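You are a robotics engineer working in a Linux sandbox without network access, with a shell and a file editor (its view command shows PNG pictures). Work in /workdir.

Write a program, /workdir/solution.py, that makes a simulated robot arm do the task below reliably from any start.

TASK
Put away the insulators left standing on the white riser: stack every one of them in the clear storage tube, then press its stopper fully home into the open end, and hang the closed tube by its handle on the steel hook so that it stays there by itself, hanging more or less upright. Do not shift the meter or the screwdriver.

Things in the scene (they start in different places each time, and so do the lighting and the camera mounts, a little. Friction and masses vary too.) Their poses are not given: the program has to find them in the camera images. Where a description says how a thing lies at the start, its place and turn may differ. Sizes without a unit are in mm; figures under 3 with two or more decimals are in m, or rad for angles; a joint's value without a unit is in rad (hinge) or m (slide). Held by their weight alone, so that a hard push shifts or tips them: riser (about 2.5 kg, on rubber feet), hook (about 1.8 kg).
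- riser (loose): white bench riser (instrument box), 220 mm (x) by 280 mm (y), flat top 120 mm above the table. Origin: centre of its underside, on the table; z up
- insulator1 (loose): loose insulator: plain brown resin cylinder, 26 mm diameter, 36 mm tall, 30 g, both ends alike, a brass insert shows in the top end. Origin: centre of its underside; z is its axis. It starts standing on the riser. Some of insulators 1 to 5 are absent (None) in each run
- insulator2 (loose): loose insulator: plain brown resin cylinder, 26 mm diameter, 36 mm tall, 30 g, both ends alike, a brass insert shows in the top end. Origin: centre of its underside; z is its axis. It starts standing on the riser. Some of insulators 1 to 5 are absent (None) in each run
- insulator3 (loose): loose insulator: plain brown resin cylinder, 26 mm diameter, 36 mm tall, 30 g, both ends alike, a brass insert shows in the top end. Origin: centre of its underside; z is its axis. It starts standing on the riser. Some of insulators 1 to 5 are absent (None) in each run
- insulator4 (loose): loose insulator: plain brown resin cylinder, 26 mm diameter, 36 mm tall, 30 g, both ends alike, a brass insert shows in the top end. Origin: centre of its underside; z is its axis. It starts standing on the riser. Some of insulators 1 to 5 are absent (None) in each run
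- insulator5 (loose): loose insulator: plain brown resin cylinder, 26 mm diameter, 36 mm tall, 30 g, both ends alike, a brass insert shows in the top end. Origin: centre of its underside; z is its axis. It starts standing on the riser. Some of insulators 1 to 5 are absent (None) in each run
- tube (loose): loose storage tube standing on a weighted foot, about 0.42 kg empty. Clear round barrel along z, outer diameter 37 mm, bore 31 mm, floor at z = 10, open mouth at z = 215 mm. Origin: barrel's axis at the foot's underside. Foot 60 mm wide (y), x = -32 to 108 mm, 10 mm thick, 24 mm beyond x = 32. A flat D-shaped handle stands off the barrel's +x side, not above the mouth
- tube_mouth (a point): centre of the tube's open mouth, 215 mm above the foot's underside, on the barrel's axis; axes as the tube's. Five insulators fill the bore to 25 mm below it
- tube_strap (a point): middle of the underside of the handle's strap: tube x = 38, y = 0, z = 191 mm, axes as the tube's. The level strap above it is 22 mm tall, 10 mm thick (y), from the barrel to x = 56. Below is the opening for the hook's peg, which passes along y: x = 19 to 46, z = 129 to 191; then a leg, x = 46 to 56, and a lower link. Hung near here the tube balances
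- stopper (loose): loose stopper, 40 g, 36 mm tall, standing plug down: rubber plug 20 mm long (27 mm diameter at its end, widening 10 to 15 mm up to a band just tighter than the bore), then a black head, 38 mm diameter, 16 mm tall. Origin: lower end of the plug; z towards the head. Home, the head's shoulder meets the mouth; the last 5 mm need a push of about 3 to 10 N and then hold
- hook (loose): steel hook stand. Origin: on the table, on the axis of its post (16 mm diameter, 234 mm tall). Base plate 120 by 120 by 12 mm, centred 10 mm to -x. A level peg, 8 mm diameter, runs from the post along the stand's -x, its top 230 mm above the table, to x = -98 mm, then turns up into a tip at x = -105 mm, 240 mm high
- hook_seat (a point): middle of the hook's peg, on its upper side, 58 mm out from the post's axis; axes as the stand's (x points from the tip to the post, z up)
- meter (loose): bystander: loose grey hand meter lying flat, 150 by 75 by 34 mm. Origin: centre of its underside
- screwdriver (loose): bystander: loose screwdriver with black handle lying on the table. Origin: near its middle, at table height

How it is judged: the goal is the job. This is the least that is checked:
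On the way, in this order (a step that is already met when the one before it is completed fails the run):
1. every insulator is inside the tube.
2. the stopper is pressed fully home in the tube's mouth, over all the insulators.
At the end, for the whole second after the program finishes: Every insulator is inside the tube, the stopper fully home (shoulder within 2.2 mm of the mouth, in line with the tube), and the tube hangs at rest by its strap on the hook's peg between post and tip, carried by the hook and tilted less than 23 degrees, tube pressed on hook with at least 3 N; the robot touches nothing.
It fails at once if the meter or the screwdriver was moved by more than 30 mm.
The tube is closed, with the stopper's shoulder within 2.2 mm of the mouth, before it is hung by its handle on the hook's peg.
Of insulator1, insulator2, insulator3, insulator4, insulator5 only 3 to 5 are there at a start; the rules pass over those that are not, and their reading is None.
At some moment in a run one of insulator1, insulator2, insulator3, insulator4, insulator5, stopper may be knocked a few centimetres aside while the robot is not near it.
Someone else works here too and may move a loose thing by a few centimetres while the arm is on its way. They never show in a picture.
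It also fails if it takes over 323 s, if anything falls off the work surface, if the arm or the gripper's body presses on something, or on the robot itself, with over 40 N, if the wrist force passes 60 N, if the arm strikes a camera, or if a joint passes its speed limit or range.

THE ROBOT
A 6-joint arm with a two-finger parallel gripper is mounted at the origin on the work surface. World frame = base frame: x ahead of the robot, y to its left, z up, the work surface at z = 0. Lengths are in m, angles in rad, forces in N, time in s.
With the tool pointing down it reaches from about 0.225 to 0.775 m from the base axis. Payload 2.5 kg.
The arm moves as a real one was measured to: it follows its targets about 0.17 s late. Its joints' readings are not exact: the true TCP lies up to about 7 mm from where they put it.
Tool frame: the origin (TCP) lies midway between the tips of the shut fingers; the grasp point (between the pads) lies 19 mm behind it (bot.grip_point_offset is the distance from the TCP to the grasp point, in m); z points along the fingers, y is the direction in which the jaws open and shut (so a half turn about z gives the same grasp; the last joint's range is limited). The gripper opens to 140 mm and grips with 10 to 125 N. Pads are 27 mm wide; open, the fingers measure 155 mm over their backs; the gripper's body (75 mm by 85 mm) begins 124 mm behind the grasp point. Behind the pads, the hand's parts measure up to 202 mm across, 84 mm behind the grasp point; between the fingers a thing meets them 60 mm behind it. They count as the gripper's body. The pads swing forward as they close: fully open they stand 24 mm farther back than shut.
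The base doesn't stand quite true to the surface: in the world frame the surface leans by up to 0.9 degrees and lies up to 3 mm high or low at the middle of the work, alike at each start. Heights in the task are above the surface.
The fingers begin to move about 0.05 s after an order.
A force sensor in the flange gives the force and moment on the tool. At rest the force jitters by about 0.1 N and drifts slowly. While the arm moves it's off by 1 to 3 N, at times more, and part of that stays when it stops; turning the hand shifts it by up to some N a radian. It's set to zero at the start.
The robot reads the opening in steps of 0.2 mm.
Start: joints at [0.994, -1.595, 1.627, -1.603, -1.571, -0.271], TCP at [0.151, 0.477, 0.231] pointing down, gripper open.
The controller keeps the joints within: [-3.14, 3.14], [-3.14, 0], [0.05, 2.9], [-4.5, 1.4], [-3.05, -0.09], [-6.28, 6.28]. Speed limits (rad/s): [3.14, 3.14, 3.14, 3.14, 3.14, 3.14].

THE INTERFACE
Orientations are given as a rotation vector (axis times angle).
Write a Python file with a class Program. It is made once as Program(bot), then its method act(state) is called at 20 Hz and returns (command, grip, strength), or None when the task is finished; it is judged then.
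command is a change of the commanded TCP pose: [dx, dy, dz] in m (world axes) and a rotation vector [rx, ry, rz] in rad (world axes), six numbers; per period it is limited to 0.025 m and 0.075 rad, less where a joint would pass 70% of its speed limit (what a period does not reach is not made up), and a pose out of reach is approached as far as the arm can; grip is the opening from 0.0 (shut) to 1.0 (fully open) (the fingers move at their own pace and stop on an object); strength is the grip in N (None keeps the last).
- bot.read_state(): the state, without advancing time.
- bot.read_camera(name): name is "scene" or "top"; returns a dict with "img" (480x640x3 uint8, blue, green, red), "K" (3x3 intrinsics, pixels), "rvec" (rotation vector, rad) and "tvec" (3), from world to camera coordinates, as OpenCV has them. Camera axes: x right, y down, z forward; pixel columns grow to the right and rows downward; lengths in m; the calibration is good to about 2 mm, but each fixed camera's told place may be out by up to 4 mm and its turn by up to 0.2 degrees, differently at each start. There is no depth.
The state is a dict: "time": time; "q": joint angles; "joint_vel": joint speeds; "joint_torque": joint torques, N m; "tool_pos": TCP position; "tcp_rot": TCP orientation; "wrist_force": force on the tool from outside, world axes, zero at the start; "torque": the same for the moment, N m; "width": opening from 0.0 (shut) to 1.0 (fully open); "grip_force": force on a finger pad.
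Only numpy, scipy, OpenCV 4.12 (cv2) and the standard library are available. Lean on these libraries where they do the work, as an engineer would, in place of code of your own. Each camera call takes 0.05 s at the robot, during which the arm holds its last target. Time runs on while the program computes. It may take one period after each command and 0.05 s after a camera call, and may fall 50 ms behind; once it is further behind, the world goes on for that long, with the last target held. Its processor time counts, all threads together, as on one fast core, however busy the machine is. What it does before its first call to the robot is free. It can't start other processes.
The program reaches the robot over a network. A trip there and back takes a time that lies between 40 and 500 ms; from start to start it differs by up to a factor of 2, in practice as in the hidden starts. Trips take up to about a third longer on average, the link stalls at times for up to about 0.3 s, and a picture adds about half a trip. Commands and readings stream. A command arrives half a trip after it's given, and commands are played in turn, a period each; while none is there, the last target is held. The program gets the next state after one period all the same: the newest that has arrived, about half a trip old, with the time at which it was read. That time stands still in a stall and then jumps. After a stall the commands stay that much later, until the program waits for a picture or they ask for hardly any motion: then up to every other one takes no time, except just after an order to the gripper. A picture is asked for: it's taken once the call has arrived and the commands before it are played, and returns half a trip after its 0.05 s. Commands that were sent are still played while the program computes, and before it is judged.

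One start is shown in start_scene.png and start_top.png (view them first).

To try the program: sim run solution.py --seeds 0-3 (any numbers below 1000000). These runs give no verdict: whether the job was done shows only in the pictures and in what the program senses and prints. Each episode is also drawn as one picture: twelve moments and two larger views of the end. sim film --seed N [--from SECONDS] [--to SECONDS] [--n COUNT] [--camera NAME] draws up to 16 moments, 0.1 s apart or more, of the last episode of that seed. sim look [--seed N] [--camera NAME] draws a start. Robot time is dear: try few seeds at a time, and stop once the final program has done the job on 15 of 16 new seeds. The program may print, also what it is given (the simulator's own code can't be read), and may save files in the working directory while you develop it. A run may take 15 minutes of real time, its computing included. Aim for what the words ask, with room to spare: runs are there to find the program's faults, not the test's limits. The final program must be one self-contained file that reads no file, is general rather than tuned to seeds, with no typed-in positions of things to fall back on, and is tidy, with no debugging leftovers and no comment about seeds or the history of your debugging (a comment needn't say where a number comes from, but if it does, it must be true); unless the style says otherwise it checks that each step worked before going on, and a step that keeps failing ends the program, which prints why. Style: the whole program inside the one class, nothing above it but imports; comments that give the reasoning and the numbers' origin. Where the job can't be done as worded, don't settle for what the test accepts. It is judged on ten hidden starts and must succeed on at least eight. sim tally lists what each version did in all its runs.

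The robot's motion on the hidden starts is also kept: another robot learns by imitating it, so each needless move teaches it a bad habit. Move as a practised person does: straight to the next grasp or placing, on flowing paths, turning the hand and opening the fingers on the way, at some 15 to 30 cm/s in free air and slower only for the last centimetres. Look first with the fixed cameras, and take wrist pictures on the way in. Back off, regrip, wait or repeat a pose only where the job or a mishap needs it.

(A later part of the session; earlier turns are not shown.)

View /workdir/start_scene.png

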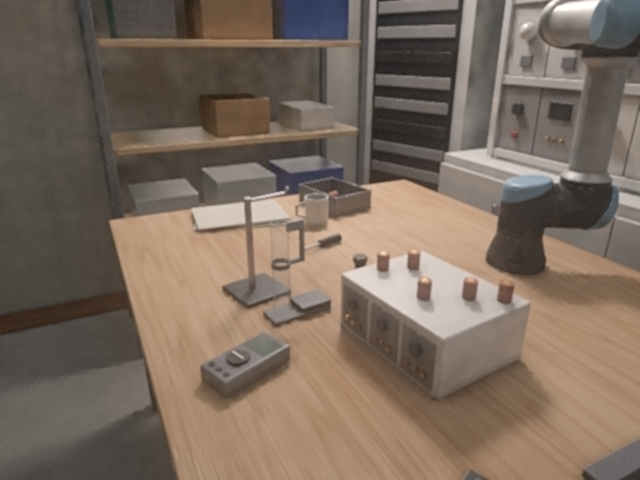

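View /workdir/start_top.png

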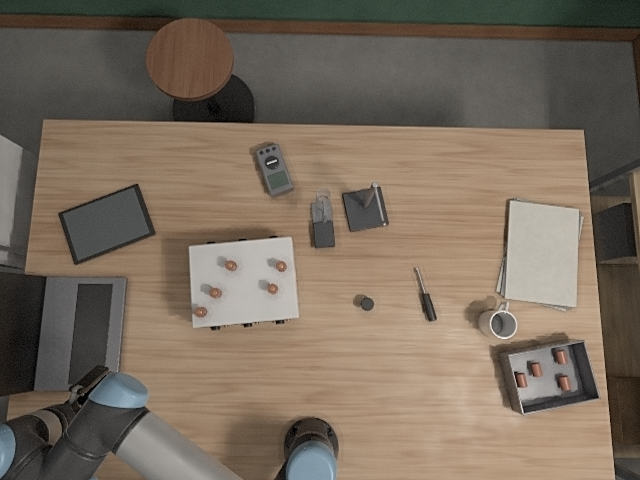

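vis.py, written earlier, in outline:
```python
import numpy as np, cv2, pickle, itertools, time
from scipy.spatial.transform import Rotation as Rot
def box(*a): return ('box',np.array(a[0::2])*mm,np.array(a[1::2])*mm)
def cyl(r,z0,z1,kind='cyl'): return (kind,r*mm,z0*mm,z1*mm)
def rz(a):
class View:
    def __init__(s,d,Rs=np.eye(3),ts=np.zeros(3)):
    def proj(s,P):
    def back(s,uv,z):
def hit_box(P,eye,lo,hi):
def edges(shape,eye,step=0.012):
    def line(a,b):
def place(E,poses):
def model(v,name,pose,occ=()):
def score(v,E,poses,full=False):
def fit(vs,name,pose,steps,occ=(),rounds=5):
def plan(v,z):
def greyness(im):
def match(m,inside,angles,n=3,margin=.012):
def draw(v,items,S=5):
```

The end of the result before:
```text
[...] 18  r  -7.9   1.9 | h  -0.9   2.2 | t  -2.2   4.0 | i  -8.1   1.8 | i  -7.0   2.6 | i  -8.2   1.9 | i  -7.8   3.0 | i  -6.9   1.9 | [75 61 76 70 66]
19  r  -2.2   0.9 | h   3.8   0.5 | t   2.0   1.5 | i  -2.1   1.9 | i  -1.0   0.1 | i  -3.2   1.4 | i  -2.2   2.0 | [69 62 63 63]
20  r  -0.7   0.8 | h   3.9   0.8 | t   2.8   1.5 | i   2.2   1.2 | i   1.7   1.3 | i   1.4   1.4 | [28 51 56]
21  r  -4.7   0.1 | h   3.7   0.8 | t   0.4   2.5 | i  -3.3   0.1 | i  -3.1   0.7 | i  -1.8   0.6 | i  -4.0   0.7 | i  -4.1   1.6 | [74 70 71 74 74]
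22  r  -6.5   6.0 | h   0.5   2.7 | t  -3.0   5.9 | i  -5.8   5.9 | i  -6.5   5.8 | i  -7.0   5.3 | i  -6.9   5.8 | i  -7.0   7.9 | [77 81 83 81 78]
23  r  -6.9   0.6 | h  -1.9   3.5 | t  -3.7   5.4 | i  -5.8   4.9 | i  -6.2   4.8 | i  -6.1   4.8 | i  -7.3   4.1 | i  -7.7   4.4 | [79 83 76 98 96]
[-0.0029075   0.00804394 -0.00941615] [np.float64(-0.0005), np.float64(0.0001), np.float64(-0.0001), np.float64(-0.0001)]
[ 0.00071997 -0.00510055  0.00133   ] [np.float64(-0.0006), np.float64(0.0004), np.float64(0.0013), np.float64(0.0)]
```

```bash
cd /workdir; cat > ex1.py <<'E'
import sys; sys.path.insert(0,'/workdir')
from vis import *
import os
class Program:
    def __init__(s,bot):
        s.bot=bot; s.st=bot.read_state(); s.p=s.st['tool_pos'].copy(); s.R=Rot.from_rotvec(s.st['tcp_rot']); s.log=[]; s.pics=[]; s.g=1; s.f=10; s.tag=''
        s.gen=s.run()
    def act(s,st):
        s.st=st; s.log.append(dict(st,cmd=s.p.copy(),tag=s.tag,g=s.g))
        try: return next(s.gen)
        except StopIteration:
            pickle.dump((s.log,s.pics),open('ex%d.pkl'%len([f for f in os.listdir('.') if f.startswith('ex') and f.endswith('pkl')]),'wb')); return None
    def step(s,p,R):
        c=np.r_[p-s.p,(R*s.R.inv()).as_rotvec()]; s.p=p.copy(); s.R=R; return c,s.g,s.f
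    def go(s,p,yaw=None,v=.2):
        p0=s.p.copy(); R0=s.R; w=np.zeros(3) if yaw is None else (Rot.from_euler('z',yaw)*Rot.from_euler('x',np.pi)*R0.inv()).as_rotvec()
        n=int(max(np.linalg.norm(p-p0)/v*1.5,np.linalg.norm(w)*1.5,.3)/.05)
        for i in range(1,n+1):
            u=i/n; u=u*u*(3-2*u); yield s.step(p0+(p-p0)*u,Rot.from_rotvec(w*u)*R0)
    def wait(s,t):
        for i in range(round(t/.05)): yield s.step(s.p,s.R)
    def pic(s):
        d={n:s.bot.read_camera(n) for n in('scene','top')}; d['st']=s.st; d['tag']=s.tag; s.pics.append(d); return d
    def press(s,v,F,dmax):
        yield from s.wait(.6); f0=s.st['wrist_force'][2]; z=s.p[2]
        while s.st['wrist_force'][2]-f0<F and z-s.p[2]<dmax: yield s.step(s.p-[0,0,v*.05],s.R)
        yield from s.wait(1)
    def run(s):
        d=s.pic(); o=pickle.load(open('O.pkl','rb'))[9]
        ins=max(o['ins'],key=lambda p:-p[1]); tube=o['tube']; yaw=np.arctan2(.83-tube[1],.99-tube[0])
        s.g=.4; s.tag='go'
        yield from s.go(np.r_[ins[:2],.2],yaw); yield from s.wait(.6); s.pic()
        s.tag='down'; yield from s.go(np.r_[ins[:2],.137],v=.08); yield from s.wait(.5); s.pic()
        s.tag='close'; s.g=0; yield from s.wait(1.2); s.pic()
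        s.tag='lift'; yield from s.go(s.p+[0,0,.01]); s.tag='press'; yield from s.press(.01,3,.015); s.pic()
        s.tag='go2'; yield from s.go(np.r_[ins[:2],.26]); yield from s.go(np.r_[tube[:2],.25]); yield from s.wait(.5); s.pic()
        for k,dd in enumerate(([.008,0],[0,.008],[-.008,0],[0,-.008])):
            s.tag='mv'; yield from s.go(np.r_[tube[:2]+dd,.242]); s.tag='rim%d'%k; yield from s.press(.01,2,.02); s.pic(); s.tag='mv'; yield from s.go(np.r_[s.p[:2],.245])
        s.tag='turn'; yield from s.go(np.r_[tube[:2],.26],yaw-1.57); yield from s.wait(.6); s.pic()
E
sim run ex1.py --seeds 9; ls; ls pics
```

```text
seed 9: ran (39.7 s)
  peaks (forces smoothed over 0.04 s; joint_speed as a share of its limit): {'wrist_N': 0.89, 'joint_speed': 0.32}; upsets: ['stopper knocked at 37.9 s']
seed 9 drawn, picture: /workdir/pics/film_25_9.png
1 run
O.pkl
d
ex0.pkl
ex1.py
pics
probe.py
start_scene.png
start_top.png
tri.py
v.py
v2.py
v3.py
vis.py
film_25_9.png
look_1.png
look_2.png
look_3.png
m_scene0.png
m_scene1.png
m_top0.png
m_top1.png
z.png
```

```bash
cd /workdir; cat > v4.py <<'E'
from vis import *
log,pics=pickle.load(open('ex0.pkl','rb'))
np.set_printoptions(precision=2,suppress=True,linewidth=200)
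for i,l in enumerate(log):
    if l['tag'] in('close','press','rim0') and i%2==0 or i%12==0: print(i,l['tag'],round(l['time'],2),l['cmd']*1e3,(l['tool_pos']-l['cmd'])*1e3,l['wrist_force'],l['torque']*100,round(l['width']*140,1),round(l['grip_force'],1))
ims=[]
for d in pics[1:9]:
    v=View(d['scene']); x,y=v.proj(d['st']['tool_pos']).astype(int); ims.append(cv2.resize(v.img[y-90:y+50,x-60:x+60],None,fx=4,fy=4,interpolation=cv2.INTER_CUBIC))
t=[cv2.resize(pics[k]['top']['img'],(960,720)) for k in(2,5)]
cv2.imwrite('pics/z.png',np.vstack([np.hstack(ims[:4]),np.hstack(ims[4:]),np.hstack(t)]))
E
python3 v4.py
```

View /workdir/pics/z.png

View /workdir/pics/film_25_9.png

```text
0  0.0 [150.51 476.8  231.19] [0. 0. 0.] [0. 0. 0.] [ 0.16 -0.39 -0.37] 140.0 0.0
12 go 1.02 [183.6  451.97 228.04] [-22.3   16.79   2.12] [-0.38 -0.11 -0.71] [ 2.97  3.07 -0.28] 56.1 0.0
24 go 1.62 [262.89 392.48 220.51] [-40.4   30.65   3.89] [-0.54 -0.15 -0.29] [ 0.88 -0.3  -0.92] 55.9 0.0
36 go 2.22 [358.42 320.8  211.42] [-44.6   33.99   4.3 ] [-0.11  0.15 -0.27] [ 0.62 -0.53  0.09] 55.9 0.0
48 go 2.82 [440.21 259.43 203.65] [-34.9   26.58   3.36] [-0.   -0.12  0.27] [-2.73 -2.45 -0.26] 55.9 0.0
60 go 3.42 [478.3  230.86 200.02] [-11.16   8.48   1.05] [-0.2  -0.15 -0.14] [-2.8  -3.58  0.95] 55.9 0.0
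72 go 4.02 [478.56 230.66 200.  ] [-0.01  0.03  0.01] [-0.23 -0.2  -0.34] [-2.15 -1.79 -0.12] 55.9 0.0
84 down 5.09 [478.56 230.66 170.55] [ 0.1   0.04 20.03] [ 0.34 -0.5   0.31] [-2.26 -0.51 -0.41] 55.9 0.0
96 down 5.69 [478.56 230.66 137.  ] [0.02 0.02 9.97] [-0.3  -1.07 -0.5 ] [-0.34 -1.67  1.73] 55.9 0.0
108 close 6.77 [478.56 230.66 137.  ] [0.02 0.02 0.02] [-0.21 -0.31  0.22] [-0.66 -0.41  0.21] 55.9 0.0
110 close 6.87 [478.56 230.66 137.  ] [ 0.02  0.01 -0.  ] [-0.34 -0.26  0.04] [-1.53 -0.35 -0.52] 52.0 0.0
112 close 6.97 [478.56 230.66 137.  ] [0.01 0.01 0.01] [-0.17 -0.39 -0.15] [-1.15 -1.41  1.15] 27.4 0.0
114 close 7.07 [478.56 230.66 137.  ] [ 0.    0.01 -0.  ] [-0.27 -0.31 -0.15] [-1.87 -1.85 -0.27] 2.6 0.0
116 close 7.17 [478.56 230.66 137.  ] [0.02 0.02 0.02] [-0.41 -0.22  0.08] [-0.62 -0.65  0.44] 0.0 0.0
118 close 7.27 [478.56 230.66 137.  ] [0.01 0.02 0.01] [-0.42 -0.61 -0.22] [-1.55 -1.76  0.31] 0.0 0.0
120 close 7.37 [478.56 230.66 137.  ] [0.01 0.02 0.01] [-0.39 -0.71 -0.29] [-1.25 -0.99 -0.78] 0.0 0.0
122 close 7.47 [478.56 230.66 137.  ] [0.02 0.01 0.01] [-0.25 -0.58 -0.06] [-1.35 -0.9   0.79] 0.0 0.0
124 close 7.57 [478.56 230.66 137.  ] [0.02 0.02 0.02] [-0.07 -0.56  0.03] [-1.29 -1.09  0.48] 0.0 0.0
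126 close 7.67 [478.56 230.66 137.  ] [0.01 0.02 0.02] [-0.25 -0.48 -0.07] [-0.89 -1.96  0.34] 0.0 0.0
128 close 7.77 [478.56 230.66 137.  ] [0.01 0.02 0.  ] [-0.34 -0.3  -0.23] [-1.85 -1.08  1.22] 0.0 0.0
130 close 7.87 [478.56 230.66 137.  ] [ 0.02  0.02 -0.  ] [-0.2  -0.5   0.06] [-1.73 -0.8   0.15] 0.0 0.0
132 lift 8.45 [478.56 230.66 140.52] [ 0.03  0.01 -3.5 ] [-0.03 -0.23 -0.02] [-0.61 -2.14  0.61] 0.0 0.0
136 press 8.65 [478.56 230.66 147.  ] [-0.08 -0.01 -8.55] [-0.7  -0.15 -0.62] [-1.43 -0.95  0.15] 0.0 0.0
138 press 8.75 [478.56 230.66 147.  ] [-0.    0.01 -4.74] [-0.4  -0.62 -0.06] [-1.16 -0.49  1.03] 0.0 0.0
140 press 8.85 [478.56 230.66 147.  ] [ 0.1   0.03 -1.64] [-0.01 -0.35 -0.16] [-0.2  -1.44  0.9 ] 0.0 0.0
142 press 8.95 [478.56 230.66 147.  ] [ 0.07  0.03 -0.49] [-0.37 -0.18 -0.62] [ 0.24 -1.75  1.31] 0.0 0.0
144 press 9.05 [478.56 230.66 147.  ] [ 0.04  0.02 -0.13] [ 0.21 -0.65 -0.99] [-2.06 -2.89  0.54] 0.0 0.0
146 press 9.15 [478.56 230.66 147.  ] [ 0.03  0.01 -0.03] [-0.   -0.49 -0.82] [-0.5  -1.75  0.57] 0.0 0.0
148 press 9.25 [478.56 230.66 146.5 ] [0.02 0.01 0.5 ] [-0.19 -0.46 -0.52] [-1.55 -2.22  1.21] 0.0 0.0
150 press 9.35 [478.56 230.66 145.5 ] [0.01 0.01 1.5 ] [-0.1  -0.21 -0.54] [-1.67 -2.23  1.29] 0.0 0.0
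152 press 9.45 [478.56 230.66 144.5 ] [0.04 0.02 2.35] [-0.31 -0.59 -0.48] [-1.8  -1.16  1.36] 0.0 0.0
154 press 9.55 [478.56 230.66 143.5 ] [0.03 0.02 2.68] [ 0.16 -0.48 -0.51] [-0.47 -2.48  1.39] 0.0 0.0
156 press 9.65 [478.56 230.66 142.5 ] [0.02 0.   2.78] [-0.15 -0.6  -0.55] [-1.62 -1.24  1.2 ] 0.0 0.0
158 press 9.75 [478.56 230.66 141.5 ] [0.02 0.01 2.82] [-0.25 -0.61 -0.03] [-0.82 -1.15  0.78] 0.0 0.0
160 press 9.85 [478.56 230.66 140.5 ] [0.   0.02 2.81] [-0.   -0.8   0.21] [-2.34 -0.95  1.01] 0.0 0.0
162 press 9.95 [478.56 230.66 139.5 ] [0.01 0.01 2.82] [ 0.04 -0.48 -0.26] [-1.25 -1.38  0.23] 0.0 0.0
164 press 10.05 [478.56 230.66 138.5 ] [0.01 0.03 2.82] [-0.51 -0.29 -0.08] [-1.31 -1.05  0.49] 0.0 0.0
166 press 10.15 [478.56 230.66 137.5 ] [0.01 0.01 2.81] [-0.58 -0.89 -0.39] [-0.52 -1.05  0.62] 0.0 0.0
168 press 10.25 [478.56 230.66 136.5 ] [0.02 0.01 2.81] [-0.21 -0.41 -0.07] [-1.36 -0.88  0.86] 0.0 0.0
170 press 10.35 [478.56 230.66 135.5 ] [0.01 0.01 2.82] [-0.19 -0.77 -0.11] [-1.2  -2.35  0.21] 0.0 0.0
172 press 10.45 [478.56 230.66 134.5 ] [0.02 0.01 2.82] [-0.25 -0.29 -0.08] [-1.27 -0.41 -0.16] 0.0 0.0
174 press 10.55 [478.56 230.66 133.5 ] [0.02 0.01 2.81] [-0.34 -0.49 -0.  ] [-0.96 -1.09 -0.34] 0.0 0.0
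176 press 10.65 [478.56 230.66 132.5 ] [0.03 0.01 2.82] [-0.1  -0.6  -0.33] [-1.41 -0.8   1.02] 0.0 0.0
178 press 10.75 [478.56 230.66 132.  ] [0.02 0.01 2.33] [-0.24 -0.38  0.11] [-1.7  -1.31  0.94] 0.0 0.0
180 press 10.85 [478.56 230.66 132.  ] [0.02 0.01 1.33] [-0.24 -0.51  0.49] [-0.12 -0.45 -0.31] 0.0 0.0
182 press 10.95 [478.56 230.66 132.  ] [0.   0.01 0.49] [-0.24 -0.73  0.26] [-0.57 -1.34  0.96] 0.0 0.0
184 press 11.05 [478.56 230.66 132.  ] [-0.    0.01  0.14] [-0.35 -0.29  0.1 ] [-0.72 -1.99 -0.35] 0.0 0.0
186 press 11.15 [478.56 230.66 132.  ] [0.02 0.03 0.06] [-0.27 -0.49  0.06] [-1.27 -1.51  1.22] 0.0 0.0
188 press 11.25 [478.56 230.66 132.  ] [0.01 0.01 0.02] [-0.29 -0.33 -0.08] [-1.61 -0.62 -0.01] 0.0 0.0
190 press 11.35 [478.56 230.66 132.  ] [0.01 0.02 0.01] [-0.5  -0.59 -0.1 ] [-1.82 -0.78  0.41] 0.0 0.0
192 press 11.45 [478.56 230.66 132.  ] [0.01 0.03 0.  ] [-0.3  -0.38 -0.06] [-1.85 -0.75  1.33] 0.0 0.0
194 press 11.55 [478.56 230.66 132.  ] [0.01 0.01 0.01] [-0.16 -0.5   0.12] [-1.28 -1.16  1.83] 0.0 0.0
196 press 11.65 [478.56 230.66 132.  ] [0.01 0.02 0.01] [-0.37 -0.53  0.17] [-1.65 -0.91  0.06] 0.0 0.0
204 go2 12.53 [478.56 230.66 171.32] [ -0.15  -0.02 -35.26] [-0.43 -0.82 -1.5 ] [-1.16 -1.48  1.32] 0.0 0.0
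216 go2 13.12 [478.56 230.66 260.  ] [  0.45   0.1  -28.1 ] [-0.47 -0.94  0.52] [-0.55 -1.94  1.42] 0.0 0.0
228 go2 13.72 [484.71 182.4  258.55] [-4.06 32.35  0.93] [-0.34 -0.12 -0.38] [ 3.87 -1.41  0.92] 0.0 0.0
240 go2 14.32 [498.49  74.38 255.3 ] [-6.59 54.13  1.64] [-0.12 -0.   -0.04] [ 0.14 -1.31  0.47] 0.0 0.0
252 go2 14.93 [512.85 -38.23 251.91] [-6.03 50.16  1.52] [-0.05 -0.32 -0.05] [-3.2  -0.77  0.65] 0.0 0.0
264 go2 15.53 [ 520.76 -100.29  250.05] [-2.46 20.24  0.64] [-0.17 -0.44 -0.6 ] [-7.06 -1.3   1.41] 0.0 0.0
276 go2 16.12 [ 520.96 -101.84  250.  ] [ 0.01  0.07 -0.01] [-0.04 -0.38 -0.13] [-2.45 -0.62  0.87] 0.0 0.0
282 rim0 16.9 [ 528.96 -101.84  242.  ] [-6.7   0.02  6.9 ] [-0.67 -0.52  0.15] [-3.06  4.2   1.07] 0.0 0.0
284 rim0 17.0 [ 528.96 -101.84  242.  ] [-3.73 -0.    3.86] [-0.69 -0.86 -0.6 ] [-3.45 -3.21  0.39] 0.0 0.0
286 rim0 17.1 [ 528.96 -101.84  242.  ] [-1.39  0.03  1.31] [-0.26 -0.5  -0.22] [-2.5  -4.52  0.76] 0.0 0.0
288 rim0 17.2 [ 528.96 -101.84  242.  ] [-0.44  0.01  0.36] [-0.26 -0.46 -0.25] [-2.88 -2.87  0.72] 0.0 0.0
290 rim0 17.3 [ 528.96 -101.84  242.  ] [-0.13  0.03  0.1 ] [-0.32 -0.84 -0.02] [-1.81 -1.77 -0.42] 0.0 0.0
292 rim0 17.4 [ 528.96 -101.84  242.  ] [-0.03  0.03  0.02] [-0.3  -0.46 -0.21] [-1.76 -2.09  1.46] 0.0 0.0
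294 rim0 17.5 [ 528.96 -101.84  241.5 ] [0.01 0.01 0.52] [-0.21 -0.91 -0.04] [-1.52 -1.21  0.41] 0.0 0.0
296 rim0 17.6 [ 528.96 -101.84  240.5 ] [0.01 0.01 1.51] [-0.59 -0.53  0.13] [-2.89 -2.    0.1 ] 0.0 0.0
298 rim0 17.7 [ 528.96 -101.84  239.5 ] [0.03 0.01 2.34] [-0.18 -0.52  0.04] [-2.57 -0.13  0.43] 0.0 0.0
300 rim0 17.8 [ 528.96 -101.84  238.5 ] [0.02 0.   2.67] [-0.32 -0.36  0.04] [-3.08 -0.5   1.51] 0.0 0.0
302 rim0 17.9 [ 528.96 -101.84  237.5 ] [0.01 0.02 2.77] [-0.54 -0.61  0.13] [-2.3  -0.63  0.74] 0.0 0.0
304 rim0 18.0 [ 528.96 -101.84  236.5 ] [0.01 0.01 2.8 ] [-0.35 -0.6   0.23] [-2.21 -0.99  1.47] 0.0 0.0
306 rim0 18.1 [ 528.96 -101.84  235.5 ] [0.02 0.02 2.82] [-0.73 -0.4  -0.09] [-3.27  0.15  1.01] 0.0 0.0
308 rim0 18.2 [ 528.96 -101.84  234.5 ] [0.01 0.01 2.83] [-0.25 -0.4  -0.12] [-2.6  -1.58  0.75] 0.0 0.0
310 rim0 18.3 [ 528.96 -101.84  233.5 ] [0.02 0.02 2.82] [-0.35 -0.49  0.08] [-1.67  0.    0.3 ] 0.0 0.0
312 rim0 18.4 [ 528.96 -101.84  232.5 ] [0.02 0.01 2.83] [-0.05 -0.61  0.09] [-2.86 -0.81  1.78] 0.0 0.0
314 rim0 18.5 [ 528.96 -101.84  231.5 ] [0.01 0.03 2.82] [-0.29 -0.49 -0.18] [-3.19 -0.48 -0.11] 0.0 0.0
316 rim0 18.6 [ 528.96 -101.84  230.5 ] [0.02 0.02 2.82] [ 0.03 -0.31  0.01] [-2.82 -1.09 -0.28] 0.0 0.0
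318 rim0 18.7 [ 528.96 -101.84  229.5 ] [0.02 0.02 2.81] [-0.13 -0.42 -0.29] [-1.82 -0.24  1.07] 0.0 0.0
320 rim0 18.8 [ 528.96 -101.84  228.5 ] [0.02 0.01 2.82] [-0.11 -0.54  0.16] [-2.64 -0.92  0.11] 0.0 0.0
322 rim0 18.9 [ 528.96 -101.84  227.5 ] [0.02 0.02 2.82] [-0.31 -0.19  0.26] [-3.34 -0.06 -0.35] 0.0 0.0
324 rim0 19.0 [ 528.96 -101.84  226.5 ] [0.02 0.02 2.82] [-0.2  -0.49  0.08] [-2.33 -0.01  1.84] 0.0 0.0
326 rim0 19.1 [ 528.96 -101.84  225.5 ] [0.01 0.01 2.82] [-0.61 -1.07  0.18] [-2.48  0.37  1.21] 0.0 0.0
328 rim0 19.2 [ 528.96 -101.84  224.5 ] [0.02 0.01 2.83] [-0.36 -0.37  0.25] [-2.32 -0.45  0.16] 0.0 0.0
330 rim0 19.3 [ 528.96 -101.84  223.5 ] [0.01 0.02 2.82] [ 0.13 -0.65  0.17] [-2.23 -0.73  1.22] 0.0 0.0
332 rim0 19.4 [ 528.96 -101.84  222.5 ] [0.03 0.01 2.82] [-0.06 -0.69 -0.06] [-2.02 -0.64  0.82] 0.0 0.0
334 rim0 19.5 [ 528.96 -101.84  222.  ] [0.02 0.01 2.32] [-0.16 -0.86  0.61] [-3.26 -0.43  1.35] 0.0 0.0
336 rim0 19.6 [ 528.96 -101.84  222.  ] [0.02 0.02 1.31] [-0.28 -0.57 -0.  ] [-2.46 -0.18  1.97] 0.0 0.0
338 rim0 19.7 [ 528.96 -101.84  222.  ] [-0.    0.02  0.49] [-0.17 -0.47 -0.11] [-1.73 -0.17  0.12] 0.0 0.0
340 rim0 19.8 [ 528.96 -101.84  222.  ] [0.   0.01 0.15] [-0.29 -0.51  0.39] [-2.16 -0.86 -0.21] 0.0 0.0
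342 rim0 19.9 [ 528.96 -101.84  222.  ] [ 0.01 -0.    0.05] [-0.09 -0.71 -0.2 ] [-3.78 -0.05  0.81] 0.0 0.0
344 rim0 20.0 [ 528.96 -101.84  222.  ] [0.02 0.02 0.02] [-0.31 -0.41  0.04] [-2.57 -0.37  0.47] 0.0 0.0
346 rim0 20.1 [ 528.96 -101.84  222.  ] [0.01 0.   0.02] [-0.56 -0.67  0.04] [-2.71 -1.36  0.73] 0.0 0.0
348 rim0 20.2 [ 528.96 -101.84  222.  ] [0.01 0.02 0.01] [-0.14 -0.55  0.16] [-3.13 -0.84  0.31] 0.0 0.0
350 rim0 20.3 [ 528.96 -101.84  222.  ] [0.02 0.01 0.01] [-0.33 -0.55 -0.16] [-2.9  -0.05  0.95] 0.0 0.0
352 rim0 20.4 [ 528.96 -101.84  222.  ] [0.03 0.01 0.01] [-0.52 -0.59  0.27] [-3.14 -0.6   0.31] 0.0 0.0
360 mv 21.27 [526.14 -99.02 243.94] [  2.72  -2.74 -14.62] [-0.41 -0.44 -1.1 ] [-2.98 -1.33 -0.01] 0.0 0.0
372 rim1 21.88 [520.96 -93.84 242.  ] [ 0.15 -0.11  0.06] [-0.04 -0.58 -0.8 ] [-2.11 -0.1   0.63] 0.0 0.0
384 rim1 22.48 [520.96 -93.84 237.5 ] [0.02 0.   2.78] [-0.02 -0.47 -0.08] [-2.67  0.18  1.25] 0.0 0.0
396 rim1 23.07 [520.96 -93.84 231.5 ] [0.02 0.01 2.83] [-0.25 -0.7   0.09] [-2.22  0.02  0.74] 0.0 0.0
408 rim1 23.68 [520.96 -93.84 225.5 ] [0.01 0.02 2.8 ] [ 0.03 -0.35  0.06] [-2.99  0.32  0.34] 0.0 0.0
420 rim1 24.27 [520.96 -93.84 222.  ] [0.   0.03 0.48] [-0.08 -0.21  0.14] [-2.89  0.4   0.87] 0.0 0.0
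432 rim1 24.88 [520.96 -93.84 222.  ] [0.02 0.02 0.02] [-0.22 -0.52 -0.04] [-1.99 -1.27  1.45] 0.0 0.0
444 mv 25.95 [ 513.79 -101.01  242.31] [ 7.27  7.   -4.  ] [ 0.11 -0.31  0.31] [-1.71 -3.08  1.5 ] 0.0 0.0
456 rim2 26.55 [ 512.96 -101.84  242.  ] [0.05 0.05 0.02] [-0.   -0.14 -0.14] [-3.   -0.94  0.36] 0.0 0.0
468 rim2 27.15 [ 512.96 -101.84  236.5 ] [0.03 0.01 2.8 ] [-0.35 -0.49  0.13] [-3.54 -0.21  0.69] 0.0 0.0
480 rim2 27.75 [ 512.96 -101.84  230.5 ] [0.02 0.01 2.82] [ 0.   -0.31  0.35] [-2.28 -1.27  1.09] 0.0 0.0
492 rim2 28.35 [ 512.96 -101.84  224.5 ] [0.01 0.01 2.83] [-0.42 -0.34  0.09] [-3.72  0.51  0.24] 0.0 0.0
504 rim2 28.95 [ 512.96 -101.84  222.  ] [0.01 0.02 0.15] [-0.54 -0.71 -0.12] [-2.5  -1.44  0.66] 0.0 0.0
516 rim2 29.55 [ 512.96 -101.84  222.  ] [0.03 0.01 0.03] [-0.54 -0.54 -0.11] [-2.31 -0.89  1.24] 0.0 0.0
528 rim3 30.63 [ 520.96 -109.84  242.  ] [-6.59  6.75  0.53] [-0.1  -0.28 -0.04] [1.7  2.45 0.13] 0.0 0.0
540 rim3 31.23 [ 520.96 -109.84  241.5 ] [0.   0.03 0.5 ] [-0.56 -0.11 -0.26] [-2.83 -1.27  0.76] 0.0 0.0
552 rim3 31.83 [ 520.96 -109.84  235.5 ] [0.02 0.01 2.82] [-0.78 -0.81 -0.24] [-2.24 -0.49  2.05] 0.0 0.0
564 rim3 32.43 [ 520.96 -109.84  229.5 ] [0.02 0.01 2.82] [-0.19 -0.52  0.32] [-1.96 -0.77  1.  ] 0.0 0.0
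576 rim3 33.03 [ 520.96 -109.84  223.5 ] [0.02 0.02 2.82] [-0.13 -0.49  0.12] [-2.35 -1.7   0.29] 0.0 0.0
588 rim3 33.63 [ 520.96 -109.84  222.  ] [0.01 0.02 0.05] [-0.01 -0.51 -0.08] [-2.16 -0.95  0.57] 0.0 0.0
600 mv 34.72 [ 520.96 -109.84  224.39] [ 0.01  0.02 -2.39] [-0.03 -0.5  -0.01] [-2.36  0.1   0.99] 0.0 0.0
612 turn 35.32 [ 520.96 -109.22  246.16] [ 0.08 -0.5  -1.62] [-0.47 -0.2  -0.39] [-1.31 -1.44  0.36] 0.0 0.0
624 turn 35.92 [ 520.96 -106.73  250.84] [ 0.01 -1.31 -2.45] [-1.44 -0.88 -0.5 ] [-2.22 -2.33  2.7 ] 0.0 0.0
636 turn 36.52 [ 520.96 -103.76  256.39] [ 0.02 -1.33 -2.52] [-2.07 -1.89 -0.44] [-2.95 -2.94  5.06] 0.0 0.0
648 turn 37.12 [ 520.96 -101.93  259.82] [ 0.02 -0.62 -1.19] [-2.95 -1.73 -0.34] [-2.53 -2.78  7.17] 0.0 0.0
660 turn 37.72 [ 520.96 -101.84  260.  ] [ 0.02  0.01 -0.01] [-3.37 -1.63 -0.21] [-2.49 -3.05  5.32] 0.0 0.0
```

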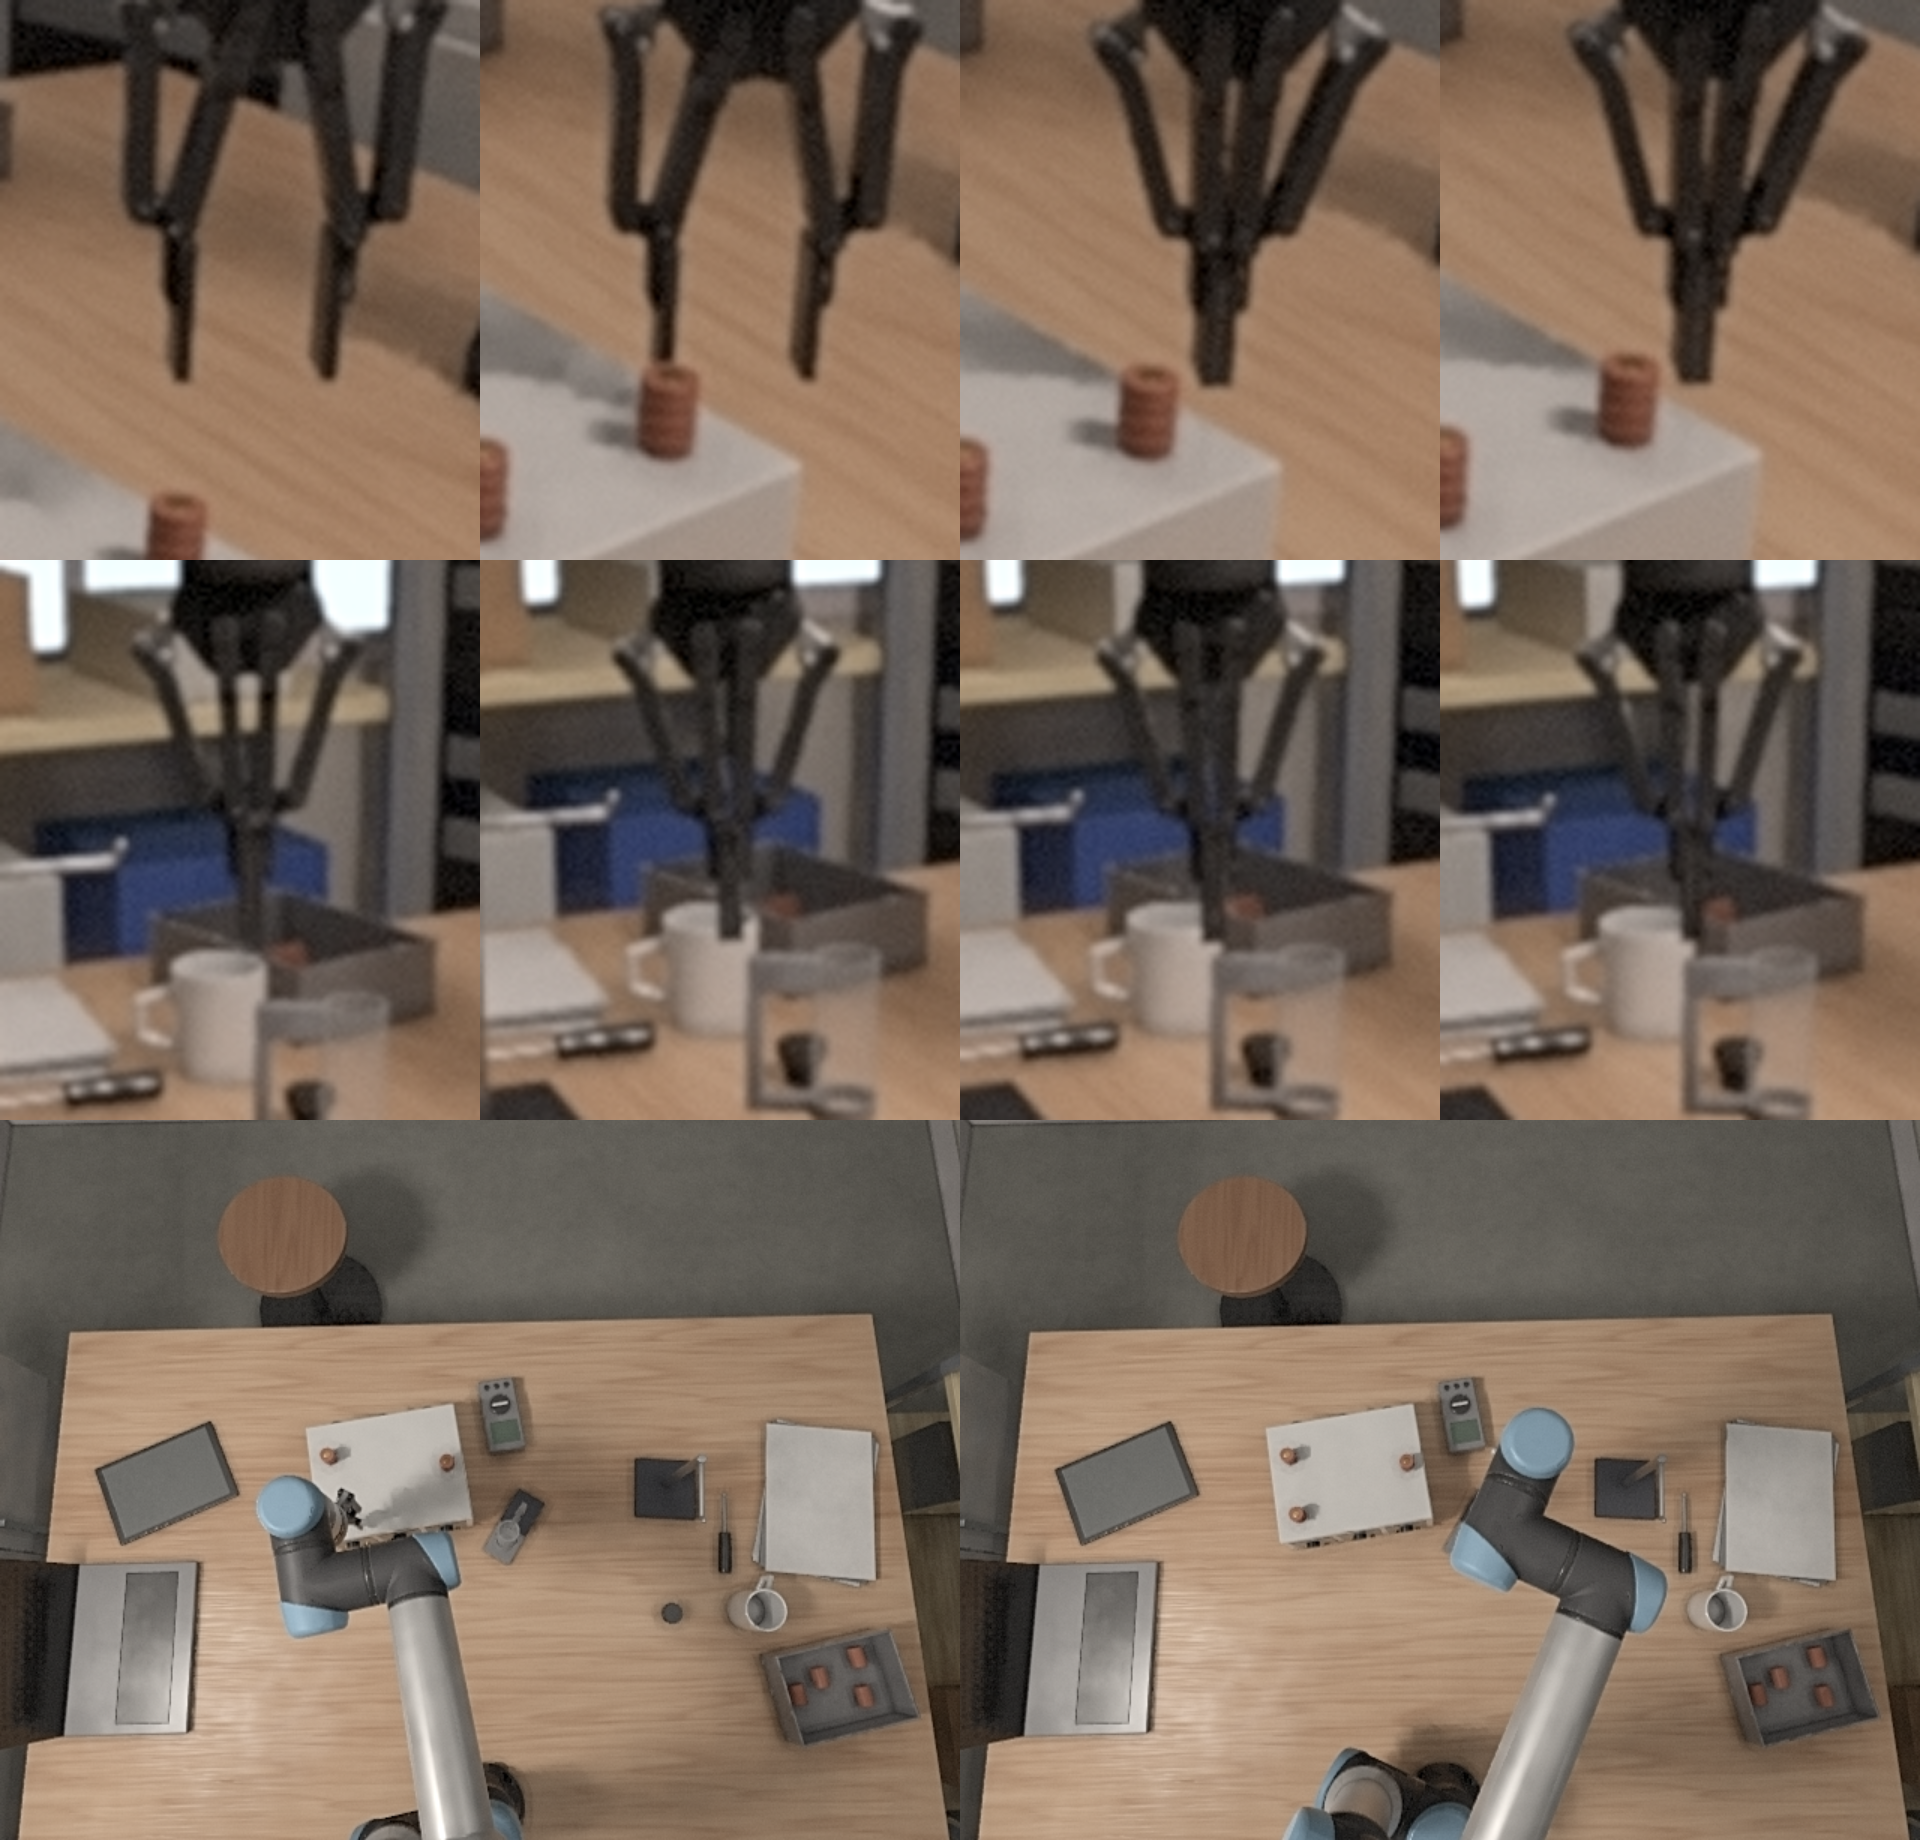

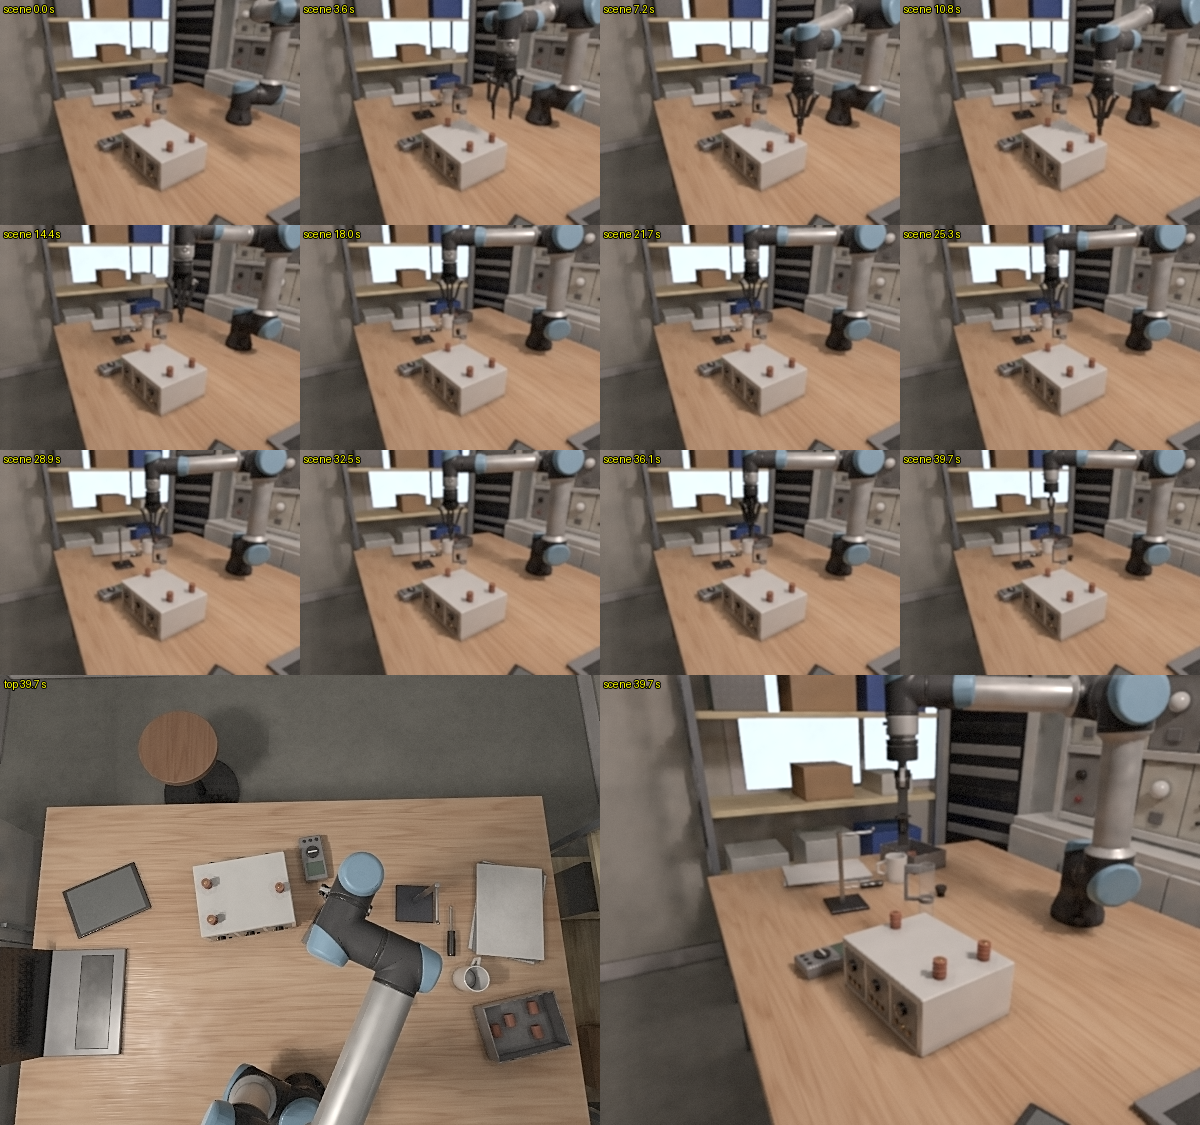

